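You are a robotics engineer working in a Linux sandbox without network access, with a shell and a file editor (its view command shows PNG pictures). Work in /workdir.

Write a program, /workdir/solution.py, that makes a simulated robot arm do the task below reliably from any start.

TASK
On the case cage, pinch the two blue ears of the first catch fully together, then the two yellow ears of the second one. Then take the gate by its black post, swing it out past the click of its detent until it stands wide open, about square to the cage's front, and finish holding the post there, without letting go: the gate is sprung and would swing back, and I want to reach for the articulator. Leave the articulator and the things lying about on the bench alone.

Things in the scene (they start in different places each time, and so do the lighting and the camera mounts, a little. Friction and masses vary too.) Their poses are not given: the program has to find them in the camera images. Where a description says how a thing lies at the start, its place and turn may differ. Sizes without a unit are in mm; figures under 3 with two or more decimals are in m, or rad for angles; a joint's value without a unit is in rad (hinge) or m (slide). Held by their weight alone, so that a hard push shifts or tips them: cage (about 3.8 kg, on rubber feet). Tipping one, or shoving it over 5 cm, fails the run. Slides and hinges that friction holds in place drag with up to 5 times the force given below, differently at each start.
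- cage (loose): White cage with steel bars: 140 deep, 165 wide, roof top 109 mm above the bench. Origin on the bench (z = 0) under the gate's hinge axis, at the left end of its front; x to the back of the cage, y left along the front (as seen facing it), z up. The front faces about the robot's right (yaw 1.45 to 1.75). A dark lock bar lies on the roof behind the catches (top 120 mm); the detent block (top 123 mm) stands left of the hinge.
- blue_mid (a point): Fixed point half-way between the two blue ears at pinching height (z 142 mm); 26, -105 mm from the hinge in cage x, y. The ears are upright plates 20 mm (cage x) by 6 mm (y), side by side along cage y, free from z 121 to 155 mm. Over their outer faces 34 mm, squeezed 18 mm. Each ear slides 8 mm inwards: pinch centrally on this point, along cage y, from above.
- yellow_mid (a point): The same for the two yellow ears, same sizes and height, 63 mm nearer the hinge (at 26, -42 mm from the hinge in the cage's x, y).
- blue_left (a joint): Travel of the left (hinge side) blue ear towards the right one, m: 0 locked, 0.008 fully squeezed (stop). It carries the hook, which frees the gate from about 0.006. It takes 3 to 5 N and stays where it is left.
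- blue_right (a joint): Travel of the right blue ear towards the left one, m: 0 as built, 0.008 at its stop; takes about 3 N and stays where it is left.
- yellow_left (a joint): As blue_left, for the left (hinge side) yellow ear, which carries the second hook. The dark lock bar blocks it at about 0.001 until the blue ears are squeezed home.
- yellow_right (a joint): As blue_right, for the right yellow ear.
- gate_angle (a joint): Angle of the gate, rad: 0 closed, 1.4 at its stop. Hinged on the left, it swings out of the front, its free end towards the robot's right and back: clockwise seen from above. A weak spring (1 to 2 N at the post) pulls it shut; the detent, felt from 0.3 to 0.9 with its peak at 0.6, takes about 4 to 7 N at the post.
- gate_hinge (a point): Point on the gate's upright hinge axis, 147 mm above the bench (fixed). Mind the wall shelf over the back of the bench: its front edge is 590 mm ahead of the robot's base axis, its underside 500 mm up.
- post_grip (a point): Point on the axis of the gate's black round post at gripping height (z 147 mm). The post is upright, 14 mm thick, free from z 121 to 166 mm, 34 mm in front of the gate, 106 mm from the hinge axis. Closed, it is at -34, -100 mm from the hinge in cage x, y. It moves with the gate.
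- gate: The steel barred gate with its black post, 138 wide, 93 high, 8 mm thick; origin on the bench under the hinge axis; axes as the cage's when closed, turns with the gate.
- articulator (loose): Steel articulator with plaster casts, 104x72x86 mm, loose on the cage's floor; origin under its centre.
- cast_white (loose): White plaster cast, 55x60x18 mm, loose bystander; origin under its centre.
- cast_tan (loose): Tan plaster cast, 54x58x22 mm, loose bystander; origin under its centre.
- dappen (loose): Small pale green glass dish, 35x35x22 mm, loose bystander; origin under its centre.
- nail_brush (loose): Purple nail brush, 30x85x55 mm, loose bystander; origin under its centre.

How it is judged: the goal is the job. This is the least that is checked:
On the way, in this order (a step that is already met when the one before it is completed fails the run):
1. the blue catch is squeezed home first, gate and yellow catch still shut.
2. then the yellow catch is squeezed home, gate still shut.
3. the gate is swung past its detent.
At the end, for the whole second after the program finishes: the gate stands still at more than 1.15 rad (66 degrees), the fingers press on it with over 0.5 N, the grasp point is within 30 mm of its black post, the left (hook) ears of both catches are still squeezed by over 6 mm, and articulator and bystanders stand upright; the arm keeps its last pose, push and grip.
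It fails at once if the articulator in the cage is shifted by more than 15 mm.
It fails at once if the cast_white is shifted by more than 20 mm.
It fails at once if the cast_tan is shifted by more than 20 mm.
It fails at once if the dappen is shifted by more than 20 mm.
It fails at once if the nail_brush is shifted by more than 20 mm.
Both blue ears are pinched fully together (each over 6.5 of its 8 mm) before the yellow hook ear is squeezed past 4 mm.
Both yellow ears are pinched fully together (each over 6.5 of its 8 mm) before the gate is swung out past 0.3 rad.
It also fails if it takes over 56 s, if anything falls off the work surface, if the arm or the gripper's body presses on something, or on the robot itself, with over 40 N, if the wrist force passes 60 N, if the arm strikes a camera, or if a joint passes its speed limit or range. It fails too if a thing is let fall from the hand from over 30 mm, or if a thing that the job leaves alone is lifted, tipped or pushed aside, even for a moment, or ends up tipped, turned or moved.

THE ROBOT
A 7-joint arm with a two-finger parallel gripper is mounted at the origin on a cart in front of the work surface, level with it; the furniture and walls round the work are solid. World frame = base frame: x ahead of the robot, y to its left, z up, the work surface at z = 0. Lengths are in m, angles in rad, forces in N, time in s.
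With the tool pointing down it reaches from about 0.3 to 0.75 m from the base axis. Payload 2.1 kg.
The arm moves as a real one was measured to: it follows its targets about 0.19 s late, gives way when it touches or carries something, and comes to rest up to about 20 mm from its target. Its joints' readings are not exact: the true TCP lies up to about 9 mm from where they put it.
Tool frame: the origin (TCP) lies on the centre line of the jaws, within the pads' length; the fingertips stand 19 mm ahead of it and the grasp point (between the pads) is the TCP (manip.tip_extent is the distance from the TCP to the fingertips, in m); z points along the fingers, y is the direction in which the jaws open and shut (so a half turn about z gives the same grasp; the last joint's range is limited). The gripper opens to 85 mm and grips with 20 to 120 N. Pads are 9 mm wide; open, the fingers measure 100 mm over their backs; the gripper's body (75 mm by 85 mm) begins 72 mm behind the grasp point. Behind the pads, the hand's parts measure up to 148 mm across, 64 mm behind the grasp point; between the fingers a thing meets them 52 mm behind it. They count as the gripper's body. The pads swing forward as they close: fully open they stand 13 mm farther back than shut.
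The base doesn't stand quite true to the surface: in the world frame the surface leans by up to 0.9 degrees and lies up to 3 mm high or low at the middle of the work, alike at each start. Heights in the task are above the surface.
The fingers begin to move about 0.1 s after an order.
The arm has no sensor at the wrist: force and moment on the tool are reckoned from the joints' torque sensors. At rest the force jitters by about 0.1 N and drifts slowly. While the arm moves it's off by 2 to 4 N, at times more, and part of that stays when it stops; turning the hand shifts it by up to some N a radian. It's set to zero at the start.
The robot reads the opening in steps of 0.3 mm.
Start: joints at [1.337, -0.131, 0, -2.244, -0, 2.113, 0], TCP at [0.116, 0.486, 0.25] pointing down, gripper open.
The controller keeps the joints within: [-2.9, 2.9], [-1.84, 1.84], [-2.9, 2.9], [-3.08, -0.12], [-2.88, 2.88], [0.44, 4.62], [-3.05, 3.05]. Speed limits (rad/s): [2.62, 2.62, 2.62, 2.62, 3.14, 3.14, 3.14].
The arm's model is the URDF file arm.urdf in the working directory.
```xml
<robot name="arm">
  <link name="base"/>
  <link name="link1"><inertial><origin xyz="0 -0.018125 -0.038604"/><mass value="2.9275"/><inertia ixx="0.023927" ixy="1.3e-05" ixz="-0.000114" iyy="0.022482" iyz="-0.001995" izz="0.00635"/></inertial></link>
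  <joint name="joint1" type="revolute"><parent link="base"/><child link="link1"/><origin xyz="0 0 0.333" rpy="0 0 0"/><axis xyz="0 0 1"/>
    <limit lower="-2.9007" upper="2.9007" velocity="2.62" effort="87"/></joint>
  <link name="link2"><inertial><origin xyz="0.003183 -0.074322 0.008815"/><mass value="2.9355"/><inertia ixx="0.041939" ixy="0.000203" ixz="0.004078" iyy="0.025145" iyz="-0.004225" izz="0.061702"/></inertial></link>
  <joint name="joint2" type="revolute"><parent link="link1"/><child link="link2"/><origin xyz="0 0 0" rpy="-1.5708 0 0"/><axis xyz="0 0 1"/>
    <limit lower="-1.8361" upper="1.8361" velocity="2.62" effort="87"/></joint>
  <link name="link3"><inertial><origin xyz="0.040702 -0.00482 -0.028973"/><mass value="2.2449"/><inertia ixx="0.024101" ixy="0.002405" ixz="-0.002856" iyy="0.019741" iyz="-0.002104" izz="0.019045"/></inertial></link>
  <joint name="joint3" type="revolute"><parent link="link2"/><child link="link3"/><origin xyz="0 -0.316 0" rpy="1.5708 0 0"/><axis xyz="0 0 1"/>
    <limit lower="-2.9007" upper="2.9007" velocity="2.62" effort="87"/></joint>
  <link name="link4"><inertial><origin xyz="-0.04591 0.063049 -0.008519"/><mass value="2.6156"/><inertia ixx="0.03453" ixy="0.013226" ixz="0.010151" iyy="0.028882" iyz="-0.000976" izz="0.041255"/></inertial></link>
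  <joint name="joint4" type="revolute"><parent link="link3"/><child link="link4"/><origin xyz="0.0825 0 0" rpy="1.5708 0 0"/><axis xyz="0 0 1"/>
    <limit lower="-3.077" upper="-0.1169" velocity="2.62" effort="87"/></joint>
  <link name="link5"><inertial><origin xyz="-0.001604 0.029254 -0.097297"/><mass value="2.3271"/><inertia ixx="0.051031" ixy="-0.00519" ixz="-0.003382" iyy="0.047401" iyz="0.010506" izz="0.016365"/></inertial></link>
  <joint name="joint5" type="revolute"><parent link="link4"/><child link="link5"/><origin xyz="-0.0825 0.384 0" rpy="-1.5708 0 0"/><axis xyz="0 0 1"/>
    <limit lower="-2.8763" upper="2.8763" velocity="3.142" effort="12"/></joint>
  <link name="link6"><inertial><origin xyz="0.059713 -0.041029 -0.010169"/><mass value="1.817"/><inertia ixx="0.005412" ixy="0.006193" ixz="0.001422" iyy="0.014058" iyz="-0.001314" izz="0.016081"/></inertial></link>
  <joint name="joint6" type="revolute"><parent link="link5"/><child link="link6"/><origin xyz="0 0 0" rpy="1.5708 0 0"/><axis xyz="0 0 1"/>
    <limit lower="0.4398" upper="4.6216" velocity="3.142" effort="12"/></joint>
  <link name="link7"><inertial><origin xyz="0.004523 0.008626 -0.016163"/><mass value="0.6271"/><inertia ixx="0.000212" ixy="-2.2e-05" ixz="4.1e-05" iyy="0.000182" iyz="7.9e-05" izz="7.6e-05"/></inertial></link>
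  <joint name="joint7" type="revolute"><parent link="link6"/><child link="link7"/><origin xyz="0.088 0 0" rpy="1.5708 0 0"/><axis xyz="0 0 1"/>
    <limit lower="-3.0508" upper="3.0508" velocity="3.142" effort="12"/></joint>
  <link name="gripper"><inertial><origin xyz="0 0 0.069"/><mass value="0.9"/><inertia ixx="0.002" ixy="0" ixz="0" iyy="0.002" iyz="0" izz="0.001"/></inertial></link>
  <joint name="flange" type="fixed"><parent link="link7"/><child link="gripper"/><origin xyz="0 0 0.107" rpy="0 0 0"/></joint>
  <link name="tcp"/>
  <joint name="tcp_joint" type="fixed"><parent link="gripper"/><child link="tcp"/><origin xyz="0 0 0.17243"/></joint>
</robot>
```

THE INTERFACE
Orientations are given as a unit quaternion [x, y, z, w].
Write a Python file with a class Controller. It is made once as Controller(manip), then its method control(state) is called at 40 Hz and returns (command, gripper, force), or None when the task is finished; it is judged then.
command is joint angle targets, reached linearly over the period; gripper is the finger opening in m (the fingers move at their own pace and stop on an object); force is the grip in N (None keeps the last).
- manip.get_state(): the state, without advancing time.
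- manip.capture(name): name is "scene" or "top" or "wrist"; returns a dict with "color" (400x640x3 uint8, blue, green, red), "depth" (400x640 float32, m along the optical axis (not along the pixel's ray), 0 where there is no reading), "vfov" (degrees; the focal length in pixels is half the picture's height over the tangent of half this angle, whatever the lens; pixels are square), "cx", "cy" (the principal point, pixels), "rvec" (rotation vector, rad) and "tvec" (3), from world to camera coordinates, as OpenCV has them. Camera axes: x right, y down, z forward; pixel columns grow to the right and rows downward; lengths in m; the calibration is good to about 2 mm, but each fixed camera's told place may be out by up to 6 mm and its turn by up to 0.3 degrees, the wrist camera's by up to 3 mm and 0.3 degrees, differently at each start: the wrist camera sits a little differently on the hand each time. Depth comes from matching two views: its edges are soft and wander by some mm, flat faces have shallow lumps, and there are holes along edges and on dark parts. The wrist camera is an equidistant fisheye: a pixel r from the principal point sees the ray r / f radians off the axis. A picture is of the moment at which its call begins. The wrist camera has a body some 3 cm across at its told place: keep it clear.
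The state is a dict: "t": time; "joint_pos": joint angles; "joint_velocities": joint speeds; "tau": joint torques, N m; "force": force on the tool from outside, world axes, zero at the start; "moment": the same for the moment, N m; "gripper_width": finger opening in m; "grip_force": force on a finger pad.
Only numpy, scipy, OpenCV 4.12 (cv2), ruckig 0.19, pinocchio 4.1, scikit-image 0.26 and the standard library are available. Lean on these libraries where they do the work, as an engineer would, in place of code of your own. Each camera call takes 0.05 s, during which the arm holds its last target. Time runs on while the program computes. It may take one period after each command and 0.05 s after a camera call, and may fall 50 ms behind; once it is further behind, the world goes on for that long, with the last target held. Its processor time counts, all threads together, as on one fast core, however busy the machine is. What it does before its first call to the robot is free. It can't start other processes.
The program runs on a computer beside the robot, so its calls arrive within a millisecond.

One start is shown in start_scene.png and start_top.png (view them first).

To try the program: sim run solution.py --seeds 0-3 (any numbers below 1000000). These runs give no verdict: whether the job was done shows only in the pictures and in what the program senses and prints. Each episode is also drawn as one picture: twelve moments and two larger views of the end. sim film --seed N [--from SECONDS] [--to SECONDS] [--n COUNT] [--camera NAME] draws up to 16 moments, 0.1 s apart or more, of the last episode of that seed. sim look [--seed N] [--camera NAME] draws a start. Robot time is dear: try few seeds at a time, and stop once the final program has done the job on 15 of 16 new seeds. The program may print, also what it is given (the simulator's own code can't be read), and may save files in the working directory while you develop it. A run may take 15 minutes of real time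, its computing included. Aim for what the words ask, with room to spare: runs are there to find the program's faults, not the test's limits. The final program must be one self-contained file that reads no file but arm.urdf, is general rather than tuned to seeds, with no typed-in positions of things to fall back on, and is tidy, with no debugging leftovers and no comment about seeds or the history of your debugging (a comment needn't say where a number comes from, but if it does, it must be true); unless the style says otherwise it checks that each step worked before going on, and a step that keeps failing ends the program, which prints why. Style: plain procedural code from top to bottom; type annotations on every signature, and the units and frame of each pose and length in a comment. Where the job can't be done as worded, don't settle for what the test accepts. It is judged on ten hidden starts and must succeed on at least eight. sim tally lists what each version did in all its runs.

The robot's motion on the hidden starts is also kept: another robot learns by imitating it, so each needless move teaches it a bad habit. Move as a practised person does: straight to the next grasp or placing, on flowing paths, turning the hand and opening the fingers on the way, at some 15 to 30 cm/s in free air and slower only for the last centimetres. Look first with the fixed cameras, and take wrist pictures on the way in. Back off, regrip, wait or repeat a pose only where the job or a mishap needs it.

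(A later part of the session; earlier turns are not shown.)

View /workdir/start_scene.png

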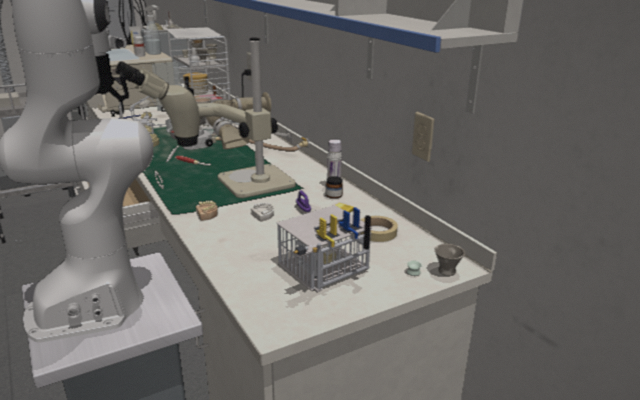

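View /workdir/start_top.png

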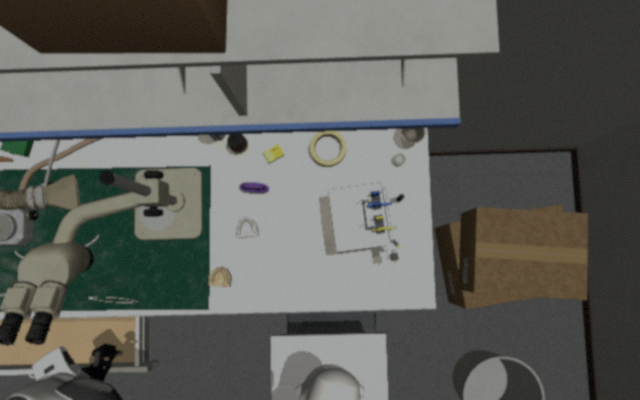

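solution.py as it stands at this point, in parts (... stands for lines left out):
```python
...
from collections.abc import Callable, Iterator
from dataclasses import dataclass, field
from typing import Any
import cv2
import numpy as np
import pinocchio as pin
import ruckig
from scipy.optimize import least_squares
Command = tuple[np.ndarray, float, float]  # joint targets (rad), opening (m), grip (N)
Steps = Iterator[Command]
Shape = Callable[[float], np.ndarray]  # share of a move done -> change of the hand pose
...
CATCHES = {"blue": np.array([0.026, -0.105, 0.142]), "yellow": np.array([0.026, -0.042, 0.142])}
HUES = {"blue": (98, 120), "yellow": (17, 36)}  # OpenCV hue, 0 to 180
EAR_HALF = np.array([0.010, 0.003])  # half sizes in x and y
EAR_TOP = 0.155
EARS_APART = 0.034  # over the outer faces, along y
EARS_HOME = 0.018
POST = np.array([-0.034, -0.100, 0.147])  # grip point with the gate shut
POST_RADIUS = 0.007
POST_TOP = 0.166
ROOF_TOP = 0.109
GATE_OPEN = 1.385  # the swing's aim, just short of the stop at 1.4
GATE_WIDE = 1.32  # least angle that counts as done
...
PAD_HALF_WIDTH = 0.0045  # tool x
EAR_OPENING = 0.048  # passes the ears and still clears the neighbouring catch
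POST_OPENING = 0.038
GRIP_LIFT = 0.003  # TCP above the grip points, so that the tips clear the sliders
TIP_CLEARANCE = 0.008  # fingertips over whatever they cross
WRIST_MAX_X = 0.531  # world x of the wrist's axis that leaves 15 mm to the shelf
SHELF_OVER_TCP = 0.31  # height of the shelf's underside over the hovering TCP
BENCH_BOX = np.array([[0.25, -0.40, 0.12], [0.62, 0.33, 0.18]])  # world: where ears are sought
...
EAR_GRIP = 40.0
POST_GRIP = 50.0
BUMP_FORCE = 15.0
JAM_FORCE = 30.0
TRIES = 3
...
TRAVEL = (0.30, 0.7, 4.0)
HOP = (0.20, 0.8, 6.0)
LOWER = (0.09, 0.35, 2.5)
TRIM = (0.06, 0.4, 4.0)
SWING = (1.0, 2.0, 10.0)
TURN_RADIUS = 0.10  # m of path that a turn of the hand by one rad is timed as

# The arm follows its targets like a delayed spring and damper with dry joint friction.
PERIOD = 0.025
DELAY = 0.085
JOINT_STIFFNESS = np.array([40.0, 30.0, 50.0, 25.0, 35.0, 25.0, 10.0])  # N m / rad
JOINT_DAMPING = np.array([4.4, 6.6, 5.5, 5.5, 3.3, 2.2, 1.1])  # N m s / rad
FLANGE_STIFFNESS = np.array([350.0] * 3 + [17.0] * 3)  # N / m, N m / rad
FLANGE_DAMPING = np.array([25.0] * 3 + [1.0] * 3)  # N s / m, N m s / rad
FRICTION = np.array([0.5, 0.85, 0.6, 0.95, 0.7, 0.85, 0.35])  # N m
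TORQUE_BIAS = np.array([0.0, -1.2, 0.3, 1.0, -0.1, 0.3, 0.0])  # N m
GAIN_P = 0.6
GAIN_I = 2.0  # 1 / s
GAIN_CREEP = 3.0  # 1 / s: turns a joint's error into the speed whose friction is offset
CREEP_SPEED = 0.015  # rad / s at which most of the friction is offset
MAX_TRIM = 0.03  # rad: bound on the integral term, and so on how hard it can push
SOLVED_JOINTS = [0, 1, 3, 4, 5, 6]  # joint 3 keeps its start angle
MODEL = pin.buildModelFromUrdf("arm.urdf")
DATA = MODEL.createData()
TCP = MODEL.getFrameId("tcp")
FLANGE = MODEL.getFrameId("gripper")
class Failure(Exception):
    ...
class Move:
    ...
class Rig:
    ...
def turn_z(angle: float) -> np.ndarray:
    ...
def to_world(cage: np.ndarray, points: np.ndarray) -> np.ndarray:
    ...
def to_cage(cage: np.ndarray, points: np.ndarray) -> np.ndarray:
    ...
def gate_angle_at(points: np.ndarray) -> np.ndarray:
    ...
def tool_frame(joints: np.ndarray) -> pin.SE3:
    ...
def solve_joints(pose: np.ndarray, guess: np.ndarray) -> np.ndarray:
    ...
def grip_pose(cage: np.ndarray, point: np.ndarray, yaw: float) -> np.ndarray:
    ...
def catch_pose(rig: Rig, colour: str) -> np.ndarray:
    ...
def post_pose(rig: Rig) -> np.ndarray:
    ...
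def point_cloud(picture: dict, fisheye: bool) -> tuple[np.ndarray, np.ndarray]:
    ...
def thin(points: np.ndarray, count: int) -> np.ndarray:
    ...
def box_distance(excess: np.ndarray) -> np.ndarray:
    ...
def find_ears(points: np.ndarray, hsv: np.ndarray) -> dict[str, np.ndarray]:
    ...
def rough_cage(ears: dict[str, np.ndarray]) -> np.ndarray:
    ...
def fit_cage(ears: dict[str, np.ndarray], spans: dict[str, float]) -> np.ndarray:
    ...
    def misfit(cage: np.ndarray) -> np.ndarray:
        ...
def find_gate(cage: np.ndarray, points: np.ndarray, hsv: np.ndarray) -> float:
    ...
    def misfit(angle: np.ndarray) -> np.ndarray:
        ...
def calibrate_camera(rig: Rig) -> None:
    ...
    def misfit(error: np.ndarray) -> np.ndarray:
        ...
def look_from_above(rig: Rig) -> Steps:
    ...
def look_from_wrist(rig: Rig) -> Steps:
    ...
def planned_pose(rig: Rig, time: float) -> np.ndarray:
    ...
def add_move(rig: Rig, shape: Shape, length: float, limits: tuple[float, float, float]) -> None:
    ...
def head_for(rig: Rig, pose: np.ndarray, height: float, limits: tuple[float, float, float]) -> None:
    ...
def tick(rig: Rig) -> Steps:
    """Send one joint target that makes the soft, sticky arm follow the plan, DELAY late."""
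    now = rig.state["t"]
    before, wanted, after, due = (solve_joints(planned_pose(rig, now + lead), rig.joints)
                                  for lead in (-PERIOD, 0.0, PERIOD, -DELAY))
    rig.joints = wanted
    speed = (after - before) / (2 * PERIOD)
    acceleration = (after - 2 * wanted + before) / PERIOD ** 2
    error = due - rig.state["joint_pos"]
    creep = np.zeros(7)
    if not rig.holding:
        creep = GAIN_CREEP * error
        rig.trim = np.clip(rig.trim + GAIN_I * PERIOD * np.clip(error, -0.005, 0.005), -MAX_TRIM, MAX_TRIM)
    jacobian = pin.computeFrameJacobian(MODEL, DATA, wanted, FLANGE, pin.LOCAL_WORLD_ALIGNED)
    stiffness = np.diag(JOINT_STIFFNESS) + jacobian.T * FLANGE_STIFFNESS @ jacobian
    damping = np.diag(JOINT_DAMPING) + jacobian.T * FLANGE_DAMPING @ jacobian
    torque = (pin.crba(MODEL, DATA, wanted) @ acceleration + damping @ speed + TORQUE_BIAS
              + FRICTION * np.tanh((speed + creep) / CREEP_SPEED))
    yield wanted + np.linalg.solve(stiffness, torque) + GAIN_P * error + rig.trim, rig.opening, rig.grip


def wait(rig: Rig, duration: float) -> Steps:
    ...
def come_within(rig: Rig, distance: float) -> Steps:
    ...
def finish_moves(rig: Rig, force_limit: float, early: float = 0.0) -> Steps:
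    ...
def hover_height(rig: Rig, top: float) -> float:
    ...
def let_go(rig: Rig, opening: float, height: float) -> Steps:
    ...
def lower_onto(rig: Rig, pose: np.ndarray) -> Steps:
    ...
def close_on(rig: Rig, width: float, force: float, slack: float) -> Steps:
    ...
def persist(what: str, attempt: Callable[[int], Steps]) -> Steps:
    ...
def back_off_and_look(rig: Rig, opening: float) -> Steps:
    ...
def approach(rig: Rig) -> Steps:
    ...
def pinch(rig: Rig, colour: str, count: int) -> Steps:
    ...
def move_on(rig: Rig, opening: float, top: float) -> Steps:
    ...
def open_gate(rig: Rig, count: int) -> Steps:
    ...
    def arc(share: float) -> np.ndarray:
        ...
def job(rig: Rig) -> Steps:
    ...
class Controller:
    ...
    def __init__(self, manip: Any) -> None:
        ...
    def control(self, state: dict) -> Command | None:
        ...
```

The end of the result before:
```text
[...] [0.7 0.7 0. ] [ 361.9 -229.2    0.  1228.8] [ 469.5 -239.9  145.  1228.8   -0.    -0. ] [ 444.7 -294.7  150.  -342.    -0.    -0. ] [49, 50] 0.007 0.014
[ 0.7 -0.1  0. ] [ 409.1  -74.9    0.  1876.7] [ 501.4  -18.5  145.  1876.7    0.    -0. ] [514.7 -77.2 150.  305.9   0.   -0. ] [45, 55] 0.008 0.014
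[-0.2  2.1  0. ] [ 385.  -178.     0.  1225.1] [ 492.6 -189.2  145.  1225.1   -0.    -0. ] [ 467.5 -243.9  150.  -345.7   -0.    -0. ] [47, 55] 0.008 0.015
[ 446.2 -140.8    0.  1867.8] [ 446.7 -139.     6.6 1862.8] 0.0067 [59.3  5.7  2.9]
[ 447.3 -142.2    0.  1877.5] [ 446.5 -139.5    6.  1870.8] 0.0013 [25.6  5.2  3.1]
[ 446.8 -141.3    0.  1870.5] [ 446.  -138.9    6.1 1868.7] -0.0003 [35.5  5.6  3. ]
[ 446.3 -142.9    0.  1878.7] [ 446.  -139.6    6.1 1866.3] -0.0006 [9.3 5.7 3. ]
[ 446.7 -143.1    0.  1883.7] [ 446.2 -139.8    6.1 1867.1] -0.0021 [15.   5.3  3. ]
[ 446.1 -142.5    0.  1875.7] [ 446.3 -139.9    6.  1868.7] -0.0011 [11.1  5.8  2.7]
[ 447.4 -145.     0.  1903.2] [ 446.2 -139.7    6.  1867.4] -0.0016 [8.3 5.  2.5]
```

```bash
cd /workdir; cat > dev/offl.py <<'E'
import sys;sys.path.insert(0,'.')
import solution as S,numpy as np,pinocchio as pin
np.set_printoptions(precision=1,suppress=True,linewidth=200)
def episode(seed,verbose=False):
    r=np.random.default_rng(seed);m=S.MODEL;d=m.createData()
    Fr=S.FRICTION*r.uniform(.75,1.25,7);b=S.TORQUE_BIAS+r.normal(0,.15,7);kx=S.FLANGE_STIFFNESS*r.uniform(.9,1.15);dx=S.FLANGE_DAMPING*r.uniform(1,1.4);dl=r.uniform(.075,.1)
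    q=np.array([1.337,-.1286,0,-2.2433,0,2.1127,0]);v=np.zeros(7);W=dict(t=0,w=.085,q=q,v=v,wt=.085,stop=0);ct=[-1,0];cq=[q.copy(),q.copy()];tr=[];lam=np.zeros(7)
    def step(T):
        for _ in range(int(round(T/.005))):
            q,v=W['q'],W['v'];tt=W['t']-dl;i=max(0,len(ct)-12);c=np.array([np.interp(tt,ct[i:],[x[j] for x in cq[i:]]) for j in range(7)])
            J=pin.computeFrameJacobian(m,d,q,S.FLANGE,pin.LOCAL_WORLD_ALIGNED);K=np.diag(S.JOINT_STIFFNESS)+J.T*kx@J;D=np.diag(S.JOINT_DAMPING)+J.T*dx@J
            M=pin.crba(m,d,q)+np.eye(7)*.08;A=np.linalg.inv(M+.005*D);vn=A@(M@v+.005*(K@(c-q)-b+lam))
            for it in range(3):
                for j in range(7):
                    n=np.clip(lam[j]-vn[j]/(A[j,j]*.005),-Fr[j],Fr[j]);vn+=A[:,j]*.005*(n-lam[j]);lam[j]=n
            W['v']=vn;W['q']=q+.005*vn;W['t']+=.005;W['w']+=np.clip(max(W['wt'],W['stop'])-W['w'],-.00075,.00075)
    class Mn:
        tip_extent=.019
        def get_state(s):return dict(t=W['t'],joint_pos=W['q'].copy(),force=np.zeros(3),gripper_width=W['w'])
    cage=np.array([r.uniform(.37,.44),r.uniform(-.2,-.03),0,r.uniform(1.3,1.9)])
    def above(rig): rig.cage=cage+np.r_[r.normal(0,.005,3),.02];yield from S.tick(rig)
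    def wrist(rig):
        step(.05);ct.append(W['t']);cq.append(cq[-1]);yield from S.tick(rig);yield from S.tick(rig);rig.cage=cage
    S.look_from_above=above;S.look_from_wrist=wrist;S.calibrate_camera=lambda r:None
    mn=Mn();c=S.Controller(mn);ev=[];h=False
    while True:
        o=c.control(mn.get_state())
        if o is None:break
        e=(S.tool_frame(W['q']).translation-S.planned_pose(c.rig,W['t']-S.DELAY)[:3])*1e3
        if c.rig.holding and not h:ev.append((W['t'],e))
        h=c.rig.holding;tr.append(np.r_[W['t'],e,S.tool_frame(W['q']).translation*1e3])
        W['wt']=o[1];W['stop']=.014 if c.rig.spans['yellow']<.02 and c.rig.grip==S.POST_GRIP else .018;ct.append(W['t']+.025);cq.append(o[0]);step(.025)
    tr=np.array(tr)
    if verbose:print(tr[::4])
    return tr,ev
if __name__=='__main__':
    episode(0,True)
    import io,contextlib
    for P,I,C in[(.6,2,3),(.3,2,3),(1.,2,3),(.6,4,3),(.6,2,0),(.6,2,6),(1,4,1.5)]:
        S.GAIN_P,S.GAIN_I,S.GAIN_CREEP=P,I,C
        with contextlib.redirect_stdout(io.StringIO()):R=[episode(s) for s in range(4)]
        print(P,I,C,'T',np.array([t[-1,0] for t,_ in R]),'rms',np.array([np.sqrt((t[t[:,0]>3.5,1:4]**2).sum(1).mean()) for t,_ in R]),'max',np.array([np.linalg.norm(t[t[:,0]>3.5,1:4],axis=1).max() for t,_ in R]),'grasp',np.mean([np.linalg.norm(e) for _,ev in R for _,e in ev]).round(2))
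E
OMP_NUM_THREADS=1 python3 dev/offl.py
```

```text
Done: holding the gate open at 80 degrees.
[[   0.     0.     0.     0.   115.8  486.4  249.2]
 [   0.1   -0.    -0.1   -0.5  115.8  486.3  248.7]
 [   0.2   -0.1    0.    -0.7  115.8  486.3  248.6]
 [   0.3   -1.     1.7   -0.1  116.5  485.6  248.9]
 [   0.4   -2.     4.5    0.7  120.4  481.   249.2]
 [   0.5   -2.9    5.8    0.9  128.2  469.   248.4]
 [   0.6   -3.7    5.7    0.4  140.   449.8  246.5]
 [   0.7   -3.8    5.    -0.2  155.3  425.6  244.1]
 [   0.8   -3.3    4.    -0.6  172.3  399.5  242. ]
 [   0.9   -3.2    2.9   -0.5  188.9  373.5  240.2]
 [   1.    -3.4    2.8   -0.1  205.1  348.3  238.7]
 [   1.1   -3.6    3.2    0.1  221.4  323.7  237.1]
 [   1.2   -3.6    3.5   -0.1  237.9  299.   235.1]
 [   1.3   -3.4    3.2   -0.5  254.5  273.7  232.8]
 [   1.4   -3.3    2.7   -0.8  271.1  248.2  230.6]
 [   1.5   -3.5    2.2   -0.7  287.3  222.6  228.8]
 [   1.6   -4.     1.8   -0.2  303.2  197.2  227.5]
 [   1.7   -4.1    1.8    0.3  319.6  172.2  226.1]
 [   1.8   -3.     2.1    1.   337.2  147.5  225.1]
 [   1.9   -1.9    2.     1.3  354.8  122.4  223.5]
 [   2.    -1.6    1.5    0.8  371.5   96.9  221.2]
 [   2.1   -2.     0.9    0.1  387.6   71.3  218.5]
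 [   2.2   -2.3    0.5   -0.3  403.8   45.9  216.3]
 [   2.3   -2.2    0.2   -0.2  420.3   20.5  214.6]
 [   2.4   -2.1   -0.2    0.2  436.9   -4.8  213.2]
 [   2.5   -2.1   -0.5    0.4  453.3  -30.2  211.5]
 [   2.6   -2.3   -1.3   -0.1  477.4  -67.8  208.2]
 [   2.7   -2.2   -0.5   -1.3  491.1  -87.7  205.5]
 [   2.8    0.3   -1.4   -1.2  503.8 -105.3  204.5]
 [   2.9    2.6   -4.5   -0.7  512.8 -122.3  204.2]
 [   3.     3.2   -9.    -0.   516.2 -133.2  203.6]
 [   3.1    1.7   -9.     0.8  515.  -133.8  200.2]
 [   3.2   -0.8   -5.3    1.2  512.6 -130.2  193.1]
 [   3.3   -1.    -2.4    1.3  512.4 -127.3  184.3]
 [   3.4   -0.3   -2.1    1.6  513.  -127.   175.5]
 [   3.5   -0.3   -2.5    1.5  513.1 -127.4  166.5]
 [   3.6   -0.5   -2.8    0.9  512.9 -127.6  157. ]
 [   3.7   -0.1   -2.9   -0.7  513.3 -127.7  148.6]
 [   3.8    0.5   -3.    -2.3  513.8 -127.9  143.4]
 [   3.9    0.5   -3.    -2.8  513.8 -127.9  142.2]
 [   4.     0.9   -3.1   -1.7  514.2 -128.   143.3]
 [   4.1    1.4   -3.2   -0.1  514.7 -128.1  144.9]
 [   4.2    1.3   -3.     0.5  514.6 -127.9  145.5]
 [   4.3    0.9   -2.5    0.3  514.2 -127.4  145.3]
 [   4.4    0.9   -2.     0.3  514.3 -126.8  145.3]
 [   4.5    1.    -1.6    0.3  514.4 -126.5  145.3]
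 [   4.6    1.    -1.5    0.3  514.4 -126.4  145.3]
 [   4.7    1.    -1.5    0.3  514.4 -126.4  145.3]
 [   4.8    0.9   -1.5    0.2  514.3 -126.4  145.2]
 [   4.9    0.8   -1.4    0.1  514.2 -126.3  145.1]
 [   5.     0.8   -1.3    0.1  514.1 -126.2  145.1]
 [   5.1    0.8   -1.3    0.1  514.1 -126.2  145.1]
 [   5.3    0.8   -1.3    0.1  514.1 -126.2  145.1]
 [   5.4    0.8   -1.3    0.1  514.1 -126.2  145.1]
 [   5.5    0.8   -1.3    0.1  514.1 -126.2  145.1]
 [   5.6    0.8   -1.3    0.1  514.1 -126.2  145.1]
 [   5.7    0.5   -1.2   -1.3  513.8 -126.   145.2]
 [   5.8   -0.3   -0.8   -4.5  513.1 -125.7  149.7]
 [   5.9   -0.2   -0.6   -5.2  513.1 -125.4  161.2]
 [   6.     0.8   -0.4   -2.2  512.6 -125.2  175. ]
 [   6.1    3.2    0.4    2.4  507.2 -124.3  184.1]
 [   6.2    4.6    1.2    3.7  493.5 -123.2  185.7]
 [   6.3    3.3    1.3    1.9  474.7 -122.8  183.9]
 [   6.4   -0.7    0.8   -0.6  456.9 -123.1  181.3]
 [   6.5   -5.     0.2   -0.7  446.2 -123.6  179.5]
 [   6.6   -5.7   -0.1    2.   444.6 -123.8  177.1]
 [   6.7   -3.2   -0.4    4.4  447.1 -124.2  171.4]
 [   6.8   -0.3   -0.5    4.6  450.  -124.2  162.7]
 [   6.9    0.8   -0.4    2.   451.1 -124.2  152.6]
 [   7.     0.1   -0.2   -1.5  450.4 -124.   144.7]
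 [   7.1   -0.8    0.    -3.3  449.5 -123.7  141.7]
 [   7.2   -0.5   -0.1   -2.4  449.9 -123.8  142.6]
 [   7.3    0.    -0.2   -1.1  450.4 -124.   143.9]
 [   7.4    0.2   -0.3   -0.5  450.6 -124.   144.5]
 [   7.5    0.2   -0.3   -0.5  450.6 -124.   144.5]
 [   7.6    0.2   -0.3   -0.5  450.6 -124.   144.5]
 [   7.7    0.2   -0.3   -0.5  450.6 -124.   144.5]
 [   7.8    0.3   -0.3   -1.1  450.6 -124.1  144.6]
 [   7.9    1.    -0.5   -3.1  451.3 -124.2  148.6]
 [   8.     1.7   -0.7   -4.1  452.1 -124.4  160.4]
 [   8.1    1.2   -0.5   -2.5  451.5 -124.3  176.6]
 [   8.2   -0.1    0.3    1.5  450.7 -124.1  191. ]
 [   8.3   -1.2    1.8    5.1  452.5 -125.6  198. ]
 [   8.4   -2.2    2.2    4.7  457.2 -131.3  197.7]
 [   8.5   -3.     1.4    2.   463.5 -139.7  195. ]
 [   8.6   -2.     0.8   -0.3  471.8 -148.1  192.7]
 [   8.7    0.5    1.1   -0.8  481.5 -155.5  192.2]
 [   8.8    2.6    1.5    0.2  490.9 -162.9  193.2]
 [   8.9    2.1    1.2    1.5  497.7 -170.9  194.5]
 [   9.1    0.7    0.     2.4  502.7 -179.1  195.1]
 [   9.2    0.6   -1.3    3.5  506.6 -184.6  193.7]
 [   9.3    0.8   -0.9    3.9  508.  -185.6  188.2]
 [   9.4    0.4   -0.     2.9  507.7 -184.8  178.7]
 [   9.5   -0.2    0.3    1.2  507.1 -184.5  167.9]
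 [   9.6   -0.9    0.3   -0.   506.4 -184.5  158.3]
 [   9.7   -1.    -0.1   -0.7  506.3 -184.8  151.9]
 [   9.8   -0.4   -0.3   -0.8  506.9 -185.1  149.5]
 [   9.9   -0.2   -0.4   -0.5  507.1 -185.1  149.5]
 [  10.    -0.1   -0.4   -0.5  507.2 -185.2  149.5]
 [  10.1   -0.1   -0.4   -0.5  507.2 -185.2  149.5]
 [  10.2   -0.1   -0.4   -0.5  507.2 -185.2  149.5]
 [  10.3   -0.1   -0.4   -0.5  507.2 -185.2  149.5]
 [  10.4    0.1    0.2   -0.5  507.2 -185.3  149.5]
 [  10.5    0.4    0.9   -0.5  506.6 -186.9  149.5]
 [  10.6    0.7    1.1   -0.5  505.1 -190.9  149.5]
 [  10.7    1.2    0.8   -0.4  502.7 -197.1  149.6]
 [  10.8    1.5    0.9   -0.2  498.6 -204.7  149.8]
 [  10.9    1.2    1.2    0.1  492.6 -212.6  150.1]
 [  11.     0.8    1.6    0.4  485.3 -220.2  150.4]
 [  11.1    1.     1.7    0.7  477.8 -227.4  150.7]
 [  11.2    1.4    1.3    0.7  469.9 -234.2  150.7]
 [  11.3    1.5    0.9    0.4  461.1 -240.2  150.4]
 [  11.4    1.4    0.7    0.1  451.5 -245.2  150.1]
 [  11.5    1.5    0.5   -0.1  441.7 -249.2  149.9]
 [  11.6    1.7    0.3    0.1  431.7 -252.   150.1]
 [  11.7    1.8    0.2    0.3  421.5 -253.9  150.3]
 [  11.8    1.3    0.     0.4  411.4 -254.6  150.4]
 [  11.9    0.4    0.     0.3  402.7 -254.5  150.3]
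 [  12.    -0.3    0.3    0.2  396.3 -253.8  150.2]
 [  12.1   -0.8    0.6    0.3  392.2 -253.   150.3]
 [  12.2   -1.1    0.8    0.4  390.4 -252.6  150.4]
 [  12.3   -0.9    0.8    0.5  390.3 -252.5  150.5]
 [  12.4   -0.9    0.8    0.5  390.3 -252.5  150.5]
 [  12.5   -0.9    0.8    0.5  390.3 -252.5  150.5]
 [  12.6   -0.9    0.8    0.5  390.3 -252.5  150.5]
 [  12.7   -0.9    0.8    0.5  390.3 -252.5  150.5]]
0.6 2 3 T [12.7 12.3 12.8 12.2] rms [2.7 2.9 3.3 2.3] max [6.1 8.  8.3 6.4] grasp 1.55
0.3 2 3 T [12.6 13.3 12.7 12.2] rms [2.9 3.  3.8 2.5] max [6.1 8.1 8.7 6.2] grasp 1.65
1.0 2 3 T [11.8 11.8 11.9 11.6] rms [3.5 2.8 3.7 2.4] max [7.8 8.2 8.6 6.4] grasp 2.69
0.6 4 3 T [12.  11.8 12.  11.7] rms [3.1 3.1 3.7 2.4] max [7.9 9.4 9.9 7.5] grasp 2.03
0.6 2 0 T [15.5 12.5 12.9 12.3] rms [3.3 3.  3.7 2.5] max [6.5 7.9 8.6 5.7] grasp 1.66
0.6 2 6 T [12.2 12.3 12.7 12. ] rms [2.8 2.8 3.3 2.3] max [6.3 8.3 8.6 7.3] grasp 1.75
1 4 1.5 T [11.9 11.8 11.8 11.6] rms [3.7 3.  4.2 2.5] max [8.8 9.  9.6 6.4] grasp 2.92
```

```bash
cd /workdir; python3 - <<'E'
s=open('solution.py').read()
s=s.replace("DELAY = 0.085","DELAY = 0.105\nROTOR_INERTIA = 0.07  # kg m^2")
s=s.replace("""    torque = (pin.crba(MODEL, DATA, wanted) @ acceleration + damping @ speed + TORQUE_BIAS
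              + FRICTION""","""    inertia = pin.crba(MODEL, DATA, wanted) + ROTOR_INERTIA * np.eye(7)
    torque = (inertia @ acceleration + damping @ speed + TORQUE_BIAS
              + FRICTION""")
open('solution.py','w').write(s)
E
sed -i 's/episode(0,True)/pass/' dev/offl.py; OMP_NUM_THREADS=1 python3 dev/offl.py
cat > dev/tail.py <<'E'


import pickle as _pk, time as _tm
_Base = Controller
class _Spy:
    def __init__(s, m): s.m=m; s.tip_extent=m.tip_extent; s.pics=[]
    def get_state(s): return s.m.get_state()
    def capture(s, n):
        st=s.m.get_state(); p=s.m.capture(n); s.pics.append((n,st,p)); return p
class Controller(_Base):
    def __init__(s, m):
        s.spy=_Spy(m); s.log=[]; super().__init__(s.spy)
    def control(s, st):
        o=super().control(st); r=s.rig
        if o is not None:
            s.log.append(dict(st,cmd=o[0].copy(),op=o[1],hold=r.holding,plan=planned_pose(r,st['t']-DELAY),cage=r.cage.copy(),gate=r.gate,trim=r.trim.copy(),cam=r.camera_error.copy()))
        else:
            for n in('wrist','top'): s.spy.capture(n)
            f='data/run_%d.pkl'%(_tm.time()*1000); _pk.dump((s.log,s.spy.pics),open(f,'wb')); print(f)
        return o
E
cat > dev/show.py <<'E'
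import sys,glob,pickle;sys.path.insert(0,'.')
from solution import *
np.set_printoptions(precision=1,suppress=True,linewidth=220)
log,pics=pickle.load(open(sys.argv[1] if len(sys.argv)>1 else sorted(glob.glob('data/run_*'))[-1],'rb'))
for l in log[::3]:
    T=tool_frame(l['joint_pos']);p=l['plan'];R=pin.exp3(np.array([p[4],p[5],0.]))@pin.rpy.rpyToMatrix(np.pi,0.,p[3])
    print('%5.2f'%l['t'],int(l['hold']),to_cage(log[-1]['cage'],T.translation)*1e3,(T.translation-p[:3])*1e3,(pin.log3(T.rotation@R.T)*1e3).round(),l['force'],'%.1f %.0f'%(l['gripper_width']*1e3,l['grip_force']))
last=None
for l in log:
    if last is None or (l['cage']!=last).any():print('%.2f'%l['t'],l['cage']*1e3,round(l['gate'],3),l['cam']*1e3,l['trim']*1e3)
    last=l['cage']
t=np.array([l['t'] for l in log]);print([(round(a,2),round(b,3)) for a,b in zip(t.tolist(),np.diff(t).tolist()) if b>.03])
E
cat solution.py dev/tail.py > dev/logged.py; sim run dev/logged.py --seeds 0; python3 dev/show.py
```

```text
0.6 2 3 T [11.8 11.9 12.7 11.7] rms [1.4 1.5 1.9 0.9] max [2.7 4.2 4.1 2.6] grasp 1.0
0.3 2 3 T [11.9 11.9 12.2 11.7] rms [1.6 1.9 2.3 1.1] max [2.9 4.3 4.4 2.7] grasp 1.28
1.0 2 3 T [11.8 11.9 11.8 11.7] rms [1.9 1.7 2.2 0.9] max [4.9 4.3 4.9 2.9] grasp 1.59
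0.6 4 3 T [11.8 11.9 11.8 11.7] rms [1.7 1.7 2.2 1.1] max [3.4 4.9 5.3 3.1] grasp 1.54
0.6 2 0 T [12.2 11.9 12.5 11.7] rms [1.7 1.6 2.2 1. ] max [2.8 4.5 4.2 2.7] grasp 1.23
0.6 2 6 T [11.8 11.9 12.4 11.7] rms [1.3 1.5 1.9 1. ] max [2.6 4.1 4.  2.6] grasp 1.02
1 4 1.5 T [11.8 11.9 11.9 11.7] rms [2.3 2.  2.4 1.1] max [4.6 5.3 5.5 3.6] grasp 2.16
seed 0: ran (7.45 s)
  peaks (forces smoothed over 0.04 s; joint_speed as a share of its limit): {'wrist_N': 6.45, 'joint_speed': 0.32}
  printed:
    pinching the blue catch, try 1: the fingers stopped at 13.7 mm, not 18 mm
    pinching the blue catch, try 2: the ears do not look as they should
    pinching the blue catch, try 3: the ears do not look as they should
    Giving up: pinching the blue catch failed 3 times.
    data/run_1799219155578.pkl
seed 0 drawn, picture: /workdir/pics/film_22_0.png
1 run
 0.00 0 [695.1 137.9 242.1] [0. 0. 0.] [-2.  0. -0.] [0. 0. 0.] 85.4 0
 0.17 0 [695.1 137.9 242.1] [ 0.  0. -0.] [-2.  0.  0.] [0.  0.  0.1] 85.4 0
 0.25 0 [695.1 137.9 242.1] [ 0. -0.  0.] [-2.  0. -0.] [-0.1 -0.1 -0.1] 83.0 0
 0.33 0 [695.  137.9 242.1] [-0.1  0.2  0. ] [-2.  0. -0.] [-0.3  0.2 -0. ] 72.0 0
 0.40 0 [694.1 137.2 242. ] [-0.3  0.9 -0. ] [ 0. -0. -0.] [-0.6  0.7  0.3] 60.8 0
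 0.47 0 [690.  135.4 241.4] [-0.4  1.5 -0.3] [ 3. -1. -0.] [-1.2  0.9 -0.9] 49.6 0
 0.55 0 [681.7 132.3 240.6] [-0.3  1.5 -0.6] [ 3. -0. -0.] [-1.5  0.8 -0.6] 48.0 0
 0.62 0 [669.3 128.  239.7] [-0.3  1.2 -0.7] [ 3.  0. -1.] [-1.1  0.7 -0.8] 48.0 0
 0.70 0 [653.2 122.1 239. ] [-0.1  0.9 -0.4] [ 2.  1. -1.] [-1.8  1.4 -1. ] 48.0 0
 0.78 0 [634.3 115.1 238.4] [0.  1.  0.1] [ 2.  1. -2.] [-1.7  1.9 -1.1] 48.0 0
 0.85 0 [613.8 107.6 237.7] [-0.1  1.3  0.7] [ 3.  1. -3.] [-0.4  1.2  0.5] 48.0 0
 0.93 0 [592.8 100.1 236.7] [-0.3  1.3  1.1] [ 4.  1. -3.] [-0.5  0.8 -0.4] 48.0 0
 1.00 0 [571.5  92.8 235.4] [-0.6  1.   1.1] [ 3.  1. -3.] [-0.4  1.3 -0.8] 48.0 0
 1.07 0 [550.   85.5 233.9] [-0.9  0.6  0.9] [ 2.  1. -2.] [-1.2  0.6 -0.3] 48.0 0
 1.15 0 [528.7  78.1 232.3] [-1.1  0.3  0.6] [ 1.  2. -2.] [-1.   0.7 -1.2] 48.0 0
 1.23 0 [507.6  70.5 230.8] [-1.1  0.3  0.4] [ 2.  2. -1.] [-0.4  0.4 -0.5] 48.0 0
 1.30 0 [486.7  62.6 229.3] [-1.   0.5  0.2] [ 2.  1. -1.] [-1.9  0.3  0.9] 48.0 0
 1.38 0 [465.8  54.8 227.9] [-0.9  0.7  0.1] [ 3.  1. -1.] [-2.2  0.6 -0.6] 48.0 0
 1.45 0 [444.8  47.  226.6] [-0.9  0.9  0.1] [ 3.  1. -1.] [-1.5  1.5 -0.5] 48.0 0
 1.52 0 [423.8  39.3 225.2] [-0.9  1.   0. ] [ 2.  0. -0.] [-1.8  1.1  0.2] 48.0 0
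 1.60 0 [402.7  31.5 223.8] [-0.8  1.  -0. ] [ 2.  0. -0.] [-2.2  2.  -0.8] 48.0 0
 1.68 0 [381.6  23.6 222.6] [-0.6  1.1  0. ] [ 2. -0. -0.] [-1.9  2.2 -1.4] 48.0 0
 1.75 0 [360.5  15.7 221.4] [-0.4  1.2  0.1] [ 2. -1.  0.] [-1.3  1.9 -2.1] 48.0 0
 1.82 0 [339.3   7.9 220.2] [-0.2  1.1  0.3] [ 1. -2.  0.] [-1.   0.8 -0.7] 48.0 0
 1.90 0 [318.    0.3 219. ] [-0.2  0.9  0.4] [ 1. -2.  0.] [-1.6  1.  -1.1] 48.0 0
 1.98 0 [296.8  -7.4 217.8] [-0.2  0.8  0.5] [-0. -2.  1.] [-1.3  2.2 -0.9] 48.0 0
 2.05 0 [275.5 -15.1 216.5] [-0.2  0.6  0.5] [-1. -1.  1.] [-1.9  1.7 -1.7] 48.0 0
 2.12 0 [254.2 -22.8 215.1] [-0.1  0.5  0.4] [-2. -1.  1.] [-3.5  1.4 -2.7] 48.0 0
 2.20 0 [232.9 -30.5 213.7] [-0.1  0.3  0.3] [-3. -1.  1.] [-3.2  2.2 -1.4] 48.0 0
 2.27 0 [211.8 -38.1 212.2] [-0.   0.3  0.2] [-3. -0.  1.] [-5.2  1.5 -0.6] 48.0 0
 2.35 0 [190.8 -45.9 210.8] [-0.   0.4  0.1] [-2.  1.  0.] [-3.1  0.5 -1.8] 48.0 0
 2.42 0 [169.6 -53.6 209.5] [-0.   0.3  0. ] [-2.  1.  0.] [-3.9  0.8 -1.2] 48.0 0
 2.50 0 [148.4 -61.2 208.1] [0.  0.2 0. ] [-2.  1.  0.] [-3.   0.4 -1.9] 48.0 0
 2.58 0 [127.1 -68.8 206.8] [-0.1  0.   0. ] [-2.  2. -0.] [-2.7  0.2 -0.3] 48.0 0
 2.70 0 [ 92.9 -81.4 204.6] [-0.3  0.5 -0. ] [-1.  2. -3.] [-2.5 -1.  -1. ] 48.0 0
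 2.77 0 [ 76.3 -87.7 202.9] [-1.5  2.5 -0.6] [-1.  2. -5.] [-3.5  0.7 -1.4] 48.0 0
 2.85 0 [ 60.6 -93.1 202. ] [-1.7  2.3 -0.5] [-2.  2. -2.] [-3.6 -0.2 -0.9] 48.0 0
 2.92 0 [ 45.2 -97.6 201.5] [-1.2  0.3 -0.2] [-3.  1.  0.] [-2.2  0.1 -0.9] 48.0 0
 3.00 0 [  32.4 -100.6  200.7] [-1.3 -1.8 -0.5] [-2.  3.  4.] [-1.9 -0.4 -0.5] 48.0 0
 3.08 0 [  25.2 -102.1  199.1] [-1.4 -3.2 -1.1] [-1.  5.  5.] [-0.9 -0.  -0.7] 48.0 0
 3.15 0 [  22.6 -102.8  195.9] [-1.  -4.1 -1.9] [-2.  4.  1.] [-1.5 -0.5 -0.8] 48.0 0
 3.23 0 [  22.5 -103.4  191.2] [-0.6 -3.9 -2.4] [-2.  3.  1.] [-1.7 -0.1  0.3] 48.0 0
 3.30 0 [  22.7 -103.6  185.4] [-0.4 -3.6 -2.2] [-2.  2.  2.] [-2.2  0.3 -0.1] 48.0 0
 3.38 0 [  22.9 -103.6  179.5] [-0.5 -3.4 -1.4] [-2.  2.  2.] [-2.7 -0.3  0. ] 48.0 0
 3.45 0 [  23.1 -103.6  173.8] [-0.5 -3.2 -0.4] [-3.  1.  2.] [-3.5  0.   0.4] 48.0 0
 3.52 0 [  23.3 -103.6  167.9] [-0.6 -3.   0.5] [-2.  1.  2.] [-3.7  1.   0.5] 48.0 0
 3.60 0 [  23.6 -103.7  161.5] [-0.6 -2.7  0.8] [-2. -0.  1.] [-4.1  0.6 -0.2] 48.0 0
 3.67 0 [  23.8 -103.7  155.2] [-0.6 -2.4  0.8] [-2. -0.  2.] [-3.9  0.7 -0.7] 48.0 0
 3.75 0 [  24.  -103.7  150. ] [-0.7 -2.3  0.6] [-2.  1.  2.] [-3.8  0.7 -1.7] 48.0 0
 3.83 0 [  24.2 -103.7  146.6] [-0.7 -2.1  0.2] [-2.  2.  2.] [-3.7  0.  -1.1] 48.0 0
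 3.90 0 [  24.3 -103.8  145. ] [-0.6 -2.  -0.2] [-2.  2.  2.] [-3.5 -0.2 -0.8] 48.0 0
 3.98 0 [  24.4 -103.8  144.7] [-0.7 -1.9 -0.3] [-2.  3.  2.] [-3.8  0.  -0.3] 48.0 0
 4.05 0 [  24.4 -103.8  144.7] [-0.7 -1.8 -0.3] [-2.  3.  2.] [-3.9  0.2 -0.5] 48.0 0
 4.12 1 [  24.6 -103.8  144.7] [-0.7 -1.7 -0.3] [-1.  3.  2.] [-3.8  0.2 -0.3] 48.0 0
 4.20 1 [  24.7 -103.9  144.7] [-0.7 -1.6 -0.3] [-1.  3.  2.] [-3.9  0.5 -0.4] 48.0 0
 4.28 1 [  24.7 -103.9  144.7] [-0.7 -1.6 -0.3] [-1.  3.  2.] [-3.6  0.4 -0.6] 38.3 0
 4.35 1 [  24.6 -104.   145.3] [-0.5 -1.6  0.3] [-1.  2.  2.] [-8.2 -0.4  1.2] 27.4 7
 4.42 1 [  24.6 -104.1  145.8] [-0.4 -1.6  0.8] [-2.  1.  2.] [-8.   0.8  6. ] 16.1 19
 4.50 1 [  24.6 -104.2  146. ] [-0.3 -1.6  1. ] [-2.  1.  3.] [-5.3  0.5  0.5] 13.7 41
 4.58 1 [  24.6 -104.2  146. ] [-0.3 -1.6  1. ] [-2.  1.  3.] [-5.4  0.4  1. ] 13.7 41
 4.65 0 [  24.6 -104.2  146. ] [-0.3 -1.6  1. ] [-2.  1.  3.] [-5.4  0.5  1.1] 13.7 41
 4.72 0 [  24.8 -103.8  145.6] [-0.8 -1.5  0.6] [-1.  2.  3.] [-4.   0.6 -1.3] 23.4 0
 4.80 0 [  25.  -103.9  145.5] [-0.8 -1.3  0.5] [-1.  2.  3.] [-3.9  0.3 -1. ] 34.7 0
 4.88 0 [  24.9 -104.1  146. ] [-0.5 -1.3  0.2] [-2.  1.  3.] [-4.2  0.2 -2. ] 45.9 0
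 4.95 0 [  24.7 -104.7  149.7] [ 0.1 -1.4 -0.2] [-1.  1.  3.] [-4.   0.6 -3.3] 48.0 0
 5.03 0 [  24.6 -105.1  157.7] [ 0.6 -1.3 -0.6] [-1.  2.  3.] [-4.4  0.2 -3. ] 48.0 0
 5.10 0 [  24.6 -105.3  169.7] [ 0.7 -1.2 -1.2] [-0.  3.  4.] [-4.1 -0.1 -1.9] 48.0 0
 5.17 0 [  24.8 -105.4  183.7] [ 0.7 -1.1 -1.9] [0. 4. 3.] [-4.7 -0.7 -0.4] 48.0 0
 5.25 0 [  24.9 -105.4  197.5] [ 0.7 -0.9 -2.7] [1. 4. 3.] [-4.3 -1.1 -0.1] 48.0 0
 5.33 0 [  25.1 -105.3  208.8] [ 0.5 -0.8 -3.1] [1. 3. 2.] [-3.5  0.2 -1. ] 48.0 0
 5.40 0 [  25.3 -105.1  216.4] [ 0.3 -0.6 -3. ] [1. 2. 3.] [-3.5  0.3 -0.2] 48.0 0
 5.47 0 [  25.4 -105.   220.5] [ 0.1 -0.6 -2.1] [1. 1. 3.] [-3.6 -0.2 -0.3] 48.0 0
 5.55 0 [  25.5 -105.   222.3] [ 0.1 -0.5 -0.7] [ 0. -1.  3.] [-3.3 -0.3 -0.8] 48.0 0
 5.67 0 [  25.5 -105.2  223.3] [ 0.3 -0.4  0.3] [-0. -3.  3.] [-3.4 -0.3 -1.2] 48.0 0
 5.75 0 [  25.5 -105.2  223.3] [ 0.3 -0.4  0.3] [-0. -3.  3.] [-3.4 -0.3 -1.2] 48.0 0
 5.83 0 [  25.5 -105.2  223.3] [ 0.3 -0.4  0.3] [-0. -3.  2.] [-3.5 -0.2 -1.2] 48.0 0
 5.90 0 [  25.5 -105.2  223.3] [ 0.3 -0.4  0.3] [-0. -3.  2.] [-3.5 -0.2 -1. ] 48.0 0
 5.97 0 [  25.5 -105.2  223.3] [ 0.3 -0.4  0.3] [-0. -3.  2.] [-3.5 -0.3 -1. ] 48.0 0
0.00 [ 446.5 -138.     0.  1897. ] 0.0 [ 0.9 -0.6  0. ] [ 0.  -0.1  0.  -0.1 -0.   0.1  0. ]
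2.67 [ 447.5 -139.8    7.1 1862.1] 0.001 [ 0.9 -0.6  0. ] [-7.2  0.2  0.  -2.2 -2.1 -1.3 -8.7]
[(0.0, 0.125), (2.58, 0.075), (5.58, 0.075)]
```

```bash
cd /workdir; cat > dev/ears.py <<'E'
import sys,glob,pickle;sys.path.insert(0,'.')
from solution import *
np.set_printoptions(precision=1,suppress=True,linewidth=220)
def free(p,cage,shift):
    P,h=point_cloud(p,True);P=P-shift;e=find_ears(P,h);out=[]
    for c in e:
        L=to_cage(cage,e[c])-[*CATCHES[c][:2],0]
        for sg in(1,-1):
            l=L[L[:,1]*sg>0]
            f=lambda x:box_distance(np.c_[abs(l[:,0]-x[0])-.01,abs(l[:,1]-x[1])-.003,l[:,2]-EAR_TOP-x[2]])
            x=least_squares(f,[0,np.median(l[:,1]),0],loss='cauchy',f_scale=.0007).x;out.append(14-sg*x[1]*1e3)
    return np.array(out)
if __name__=='__main__':
  log,pics=pickle.load(open(sys.argv[1] if len(sys.argv)>1 else sorted(glob.glob('data/run_*'))[-1],'rb'));ims=[]
  for n,s,p in pics[1:]:
    if n!='wrist':continue
    ims.append(cv2.resize((255*(p['color'][90:330,150:470]/255)**.7).astype('u1'),None,fx=2,fy=2))
    try:print('%.2f'%s['t'],'%.1f'%(s['gripper_width']*1e3),free(p,log[-1]['cage'],tool_frame(s['joint_pos']).rotation@log[-1]['cam']))
    except Exception as x:print(x)
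  while len(ims)%2:ims.append(0*ims[0])
  cv2.imwrite('pics/a.png',np.vstack([np.hstack(ims[i:i+2]) for i in range(0,len(ims),2)]))
  for l in log:
    if l['hold'] and l['gripper_width']<.04 and '-v' in sys.argv:print('%.3f %.1f %.1f'%(l['t'],l['gripper_width']*1e3,l['grip_force']),l['force'])
E
python3 dev/ears.py data/run_1799219155578.pkl -v
```

View /workdir/pics/a.png

View /workdir/pics/film_22_0.png

```text
2.58 48.0 [-0.1 -0.2 -0.4 -0.2]
5.58 48.0 [ 7.7  8.4 -0.8  0.2]
5.97 48.0 [ 7.8  8.3 -0.7  0.2]
6.05 48.0 [ 7.6  8.3 -0.9  0. ]
4.275 38.3 0.0 [-3.6  0.4 -0.6]
4.300 34.7 0.3 [-3.8  0.3 -0.1]
4.325 31.0 7.5 [-7.9 -0.2  7.4]
4.350 27.4 7.3 [-8.2 -0.4  1.2]
4.375 23.4 7.4 [-8.  -0.2  2.4]
4.400 19.8 7.5 [-8.7  0.1  3.5]
4.425 16.1 18.5 [-8.   0.8  6. ]
4.450 13.7 40.8 [-5.1  0.8 -0.3]
4.475 13.7 40.9 [-5.3  0.6  1.7]
4.500 13.7 40.8 [-5.3  0.5  0.5]
4.525 13.7 40.9 [-5.4  0.5  1.2]
4.550 13.7 40.9 [-5.4  0.5  1.1]
4.575 13.7 40.9 [-5.4  0.4  1. ]
4.600 13.7 40.9 [-5.3  0.5  1. ]
4.625 13.7 40.9 [-5.6  0.4  1. ]
```

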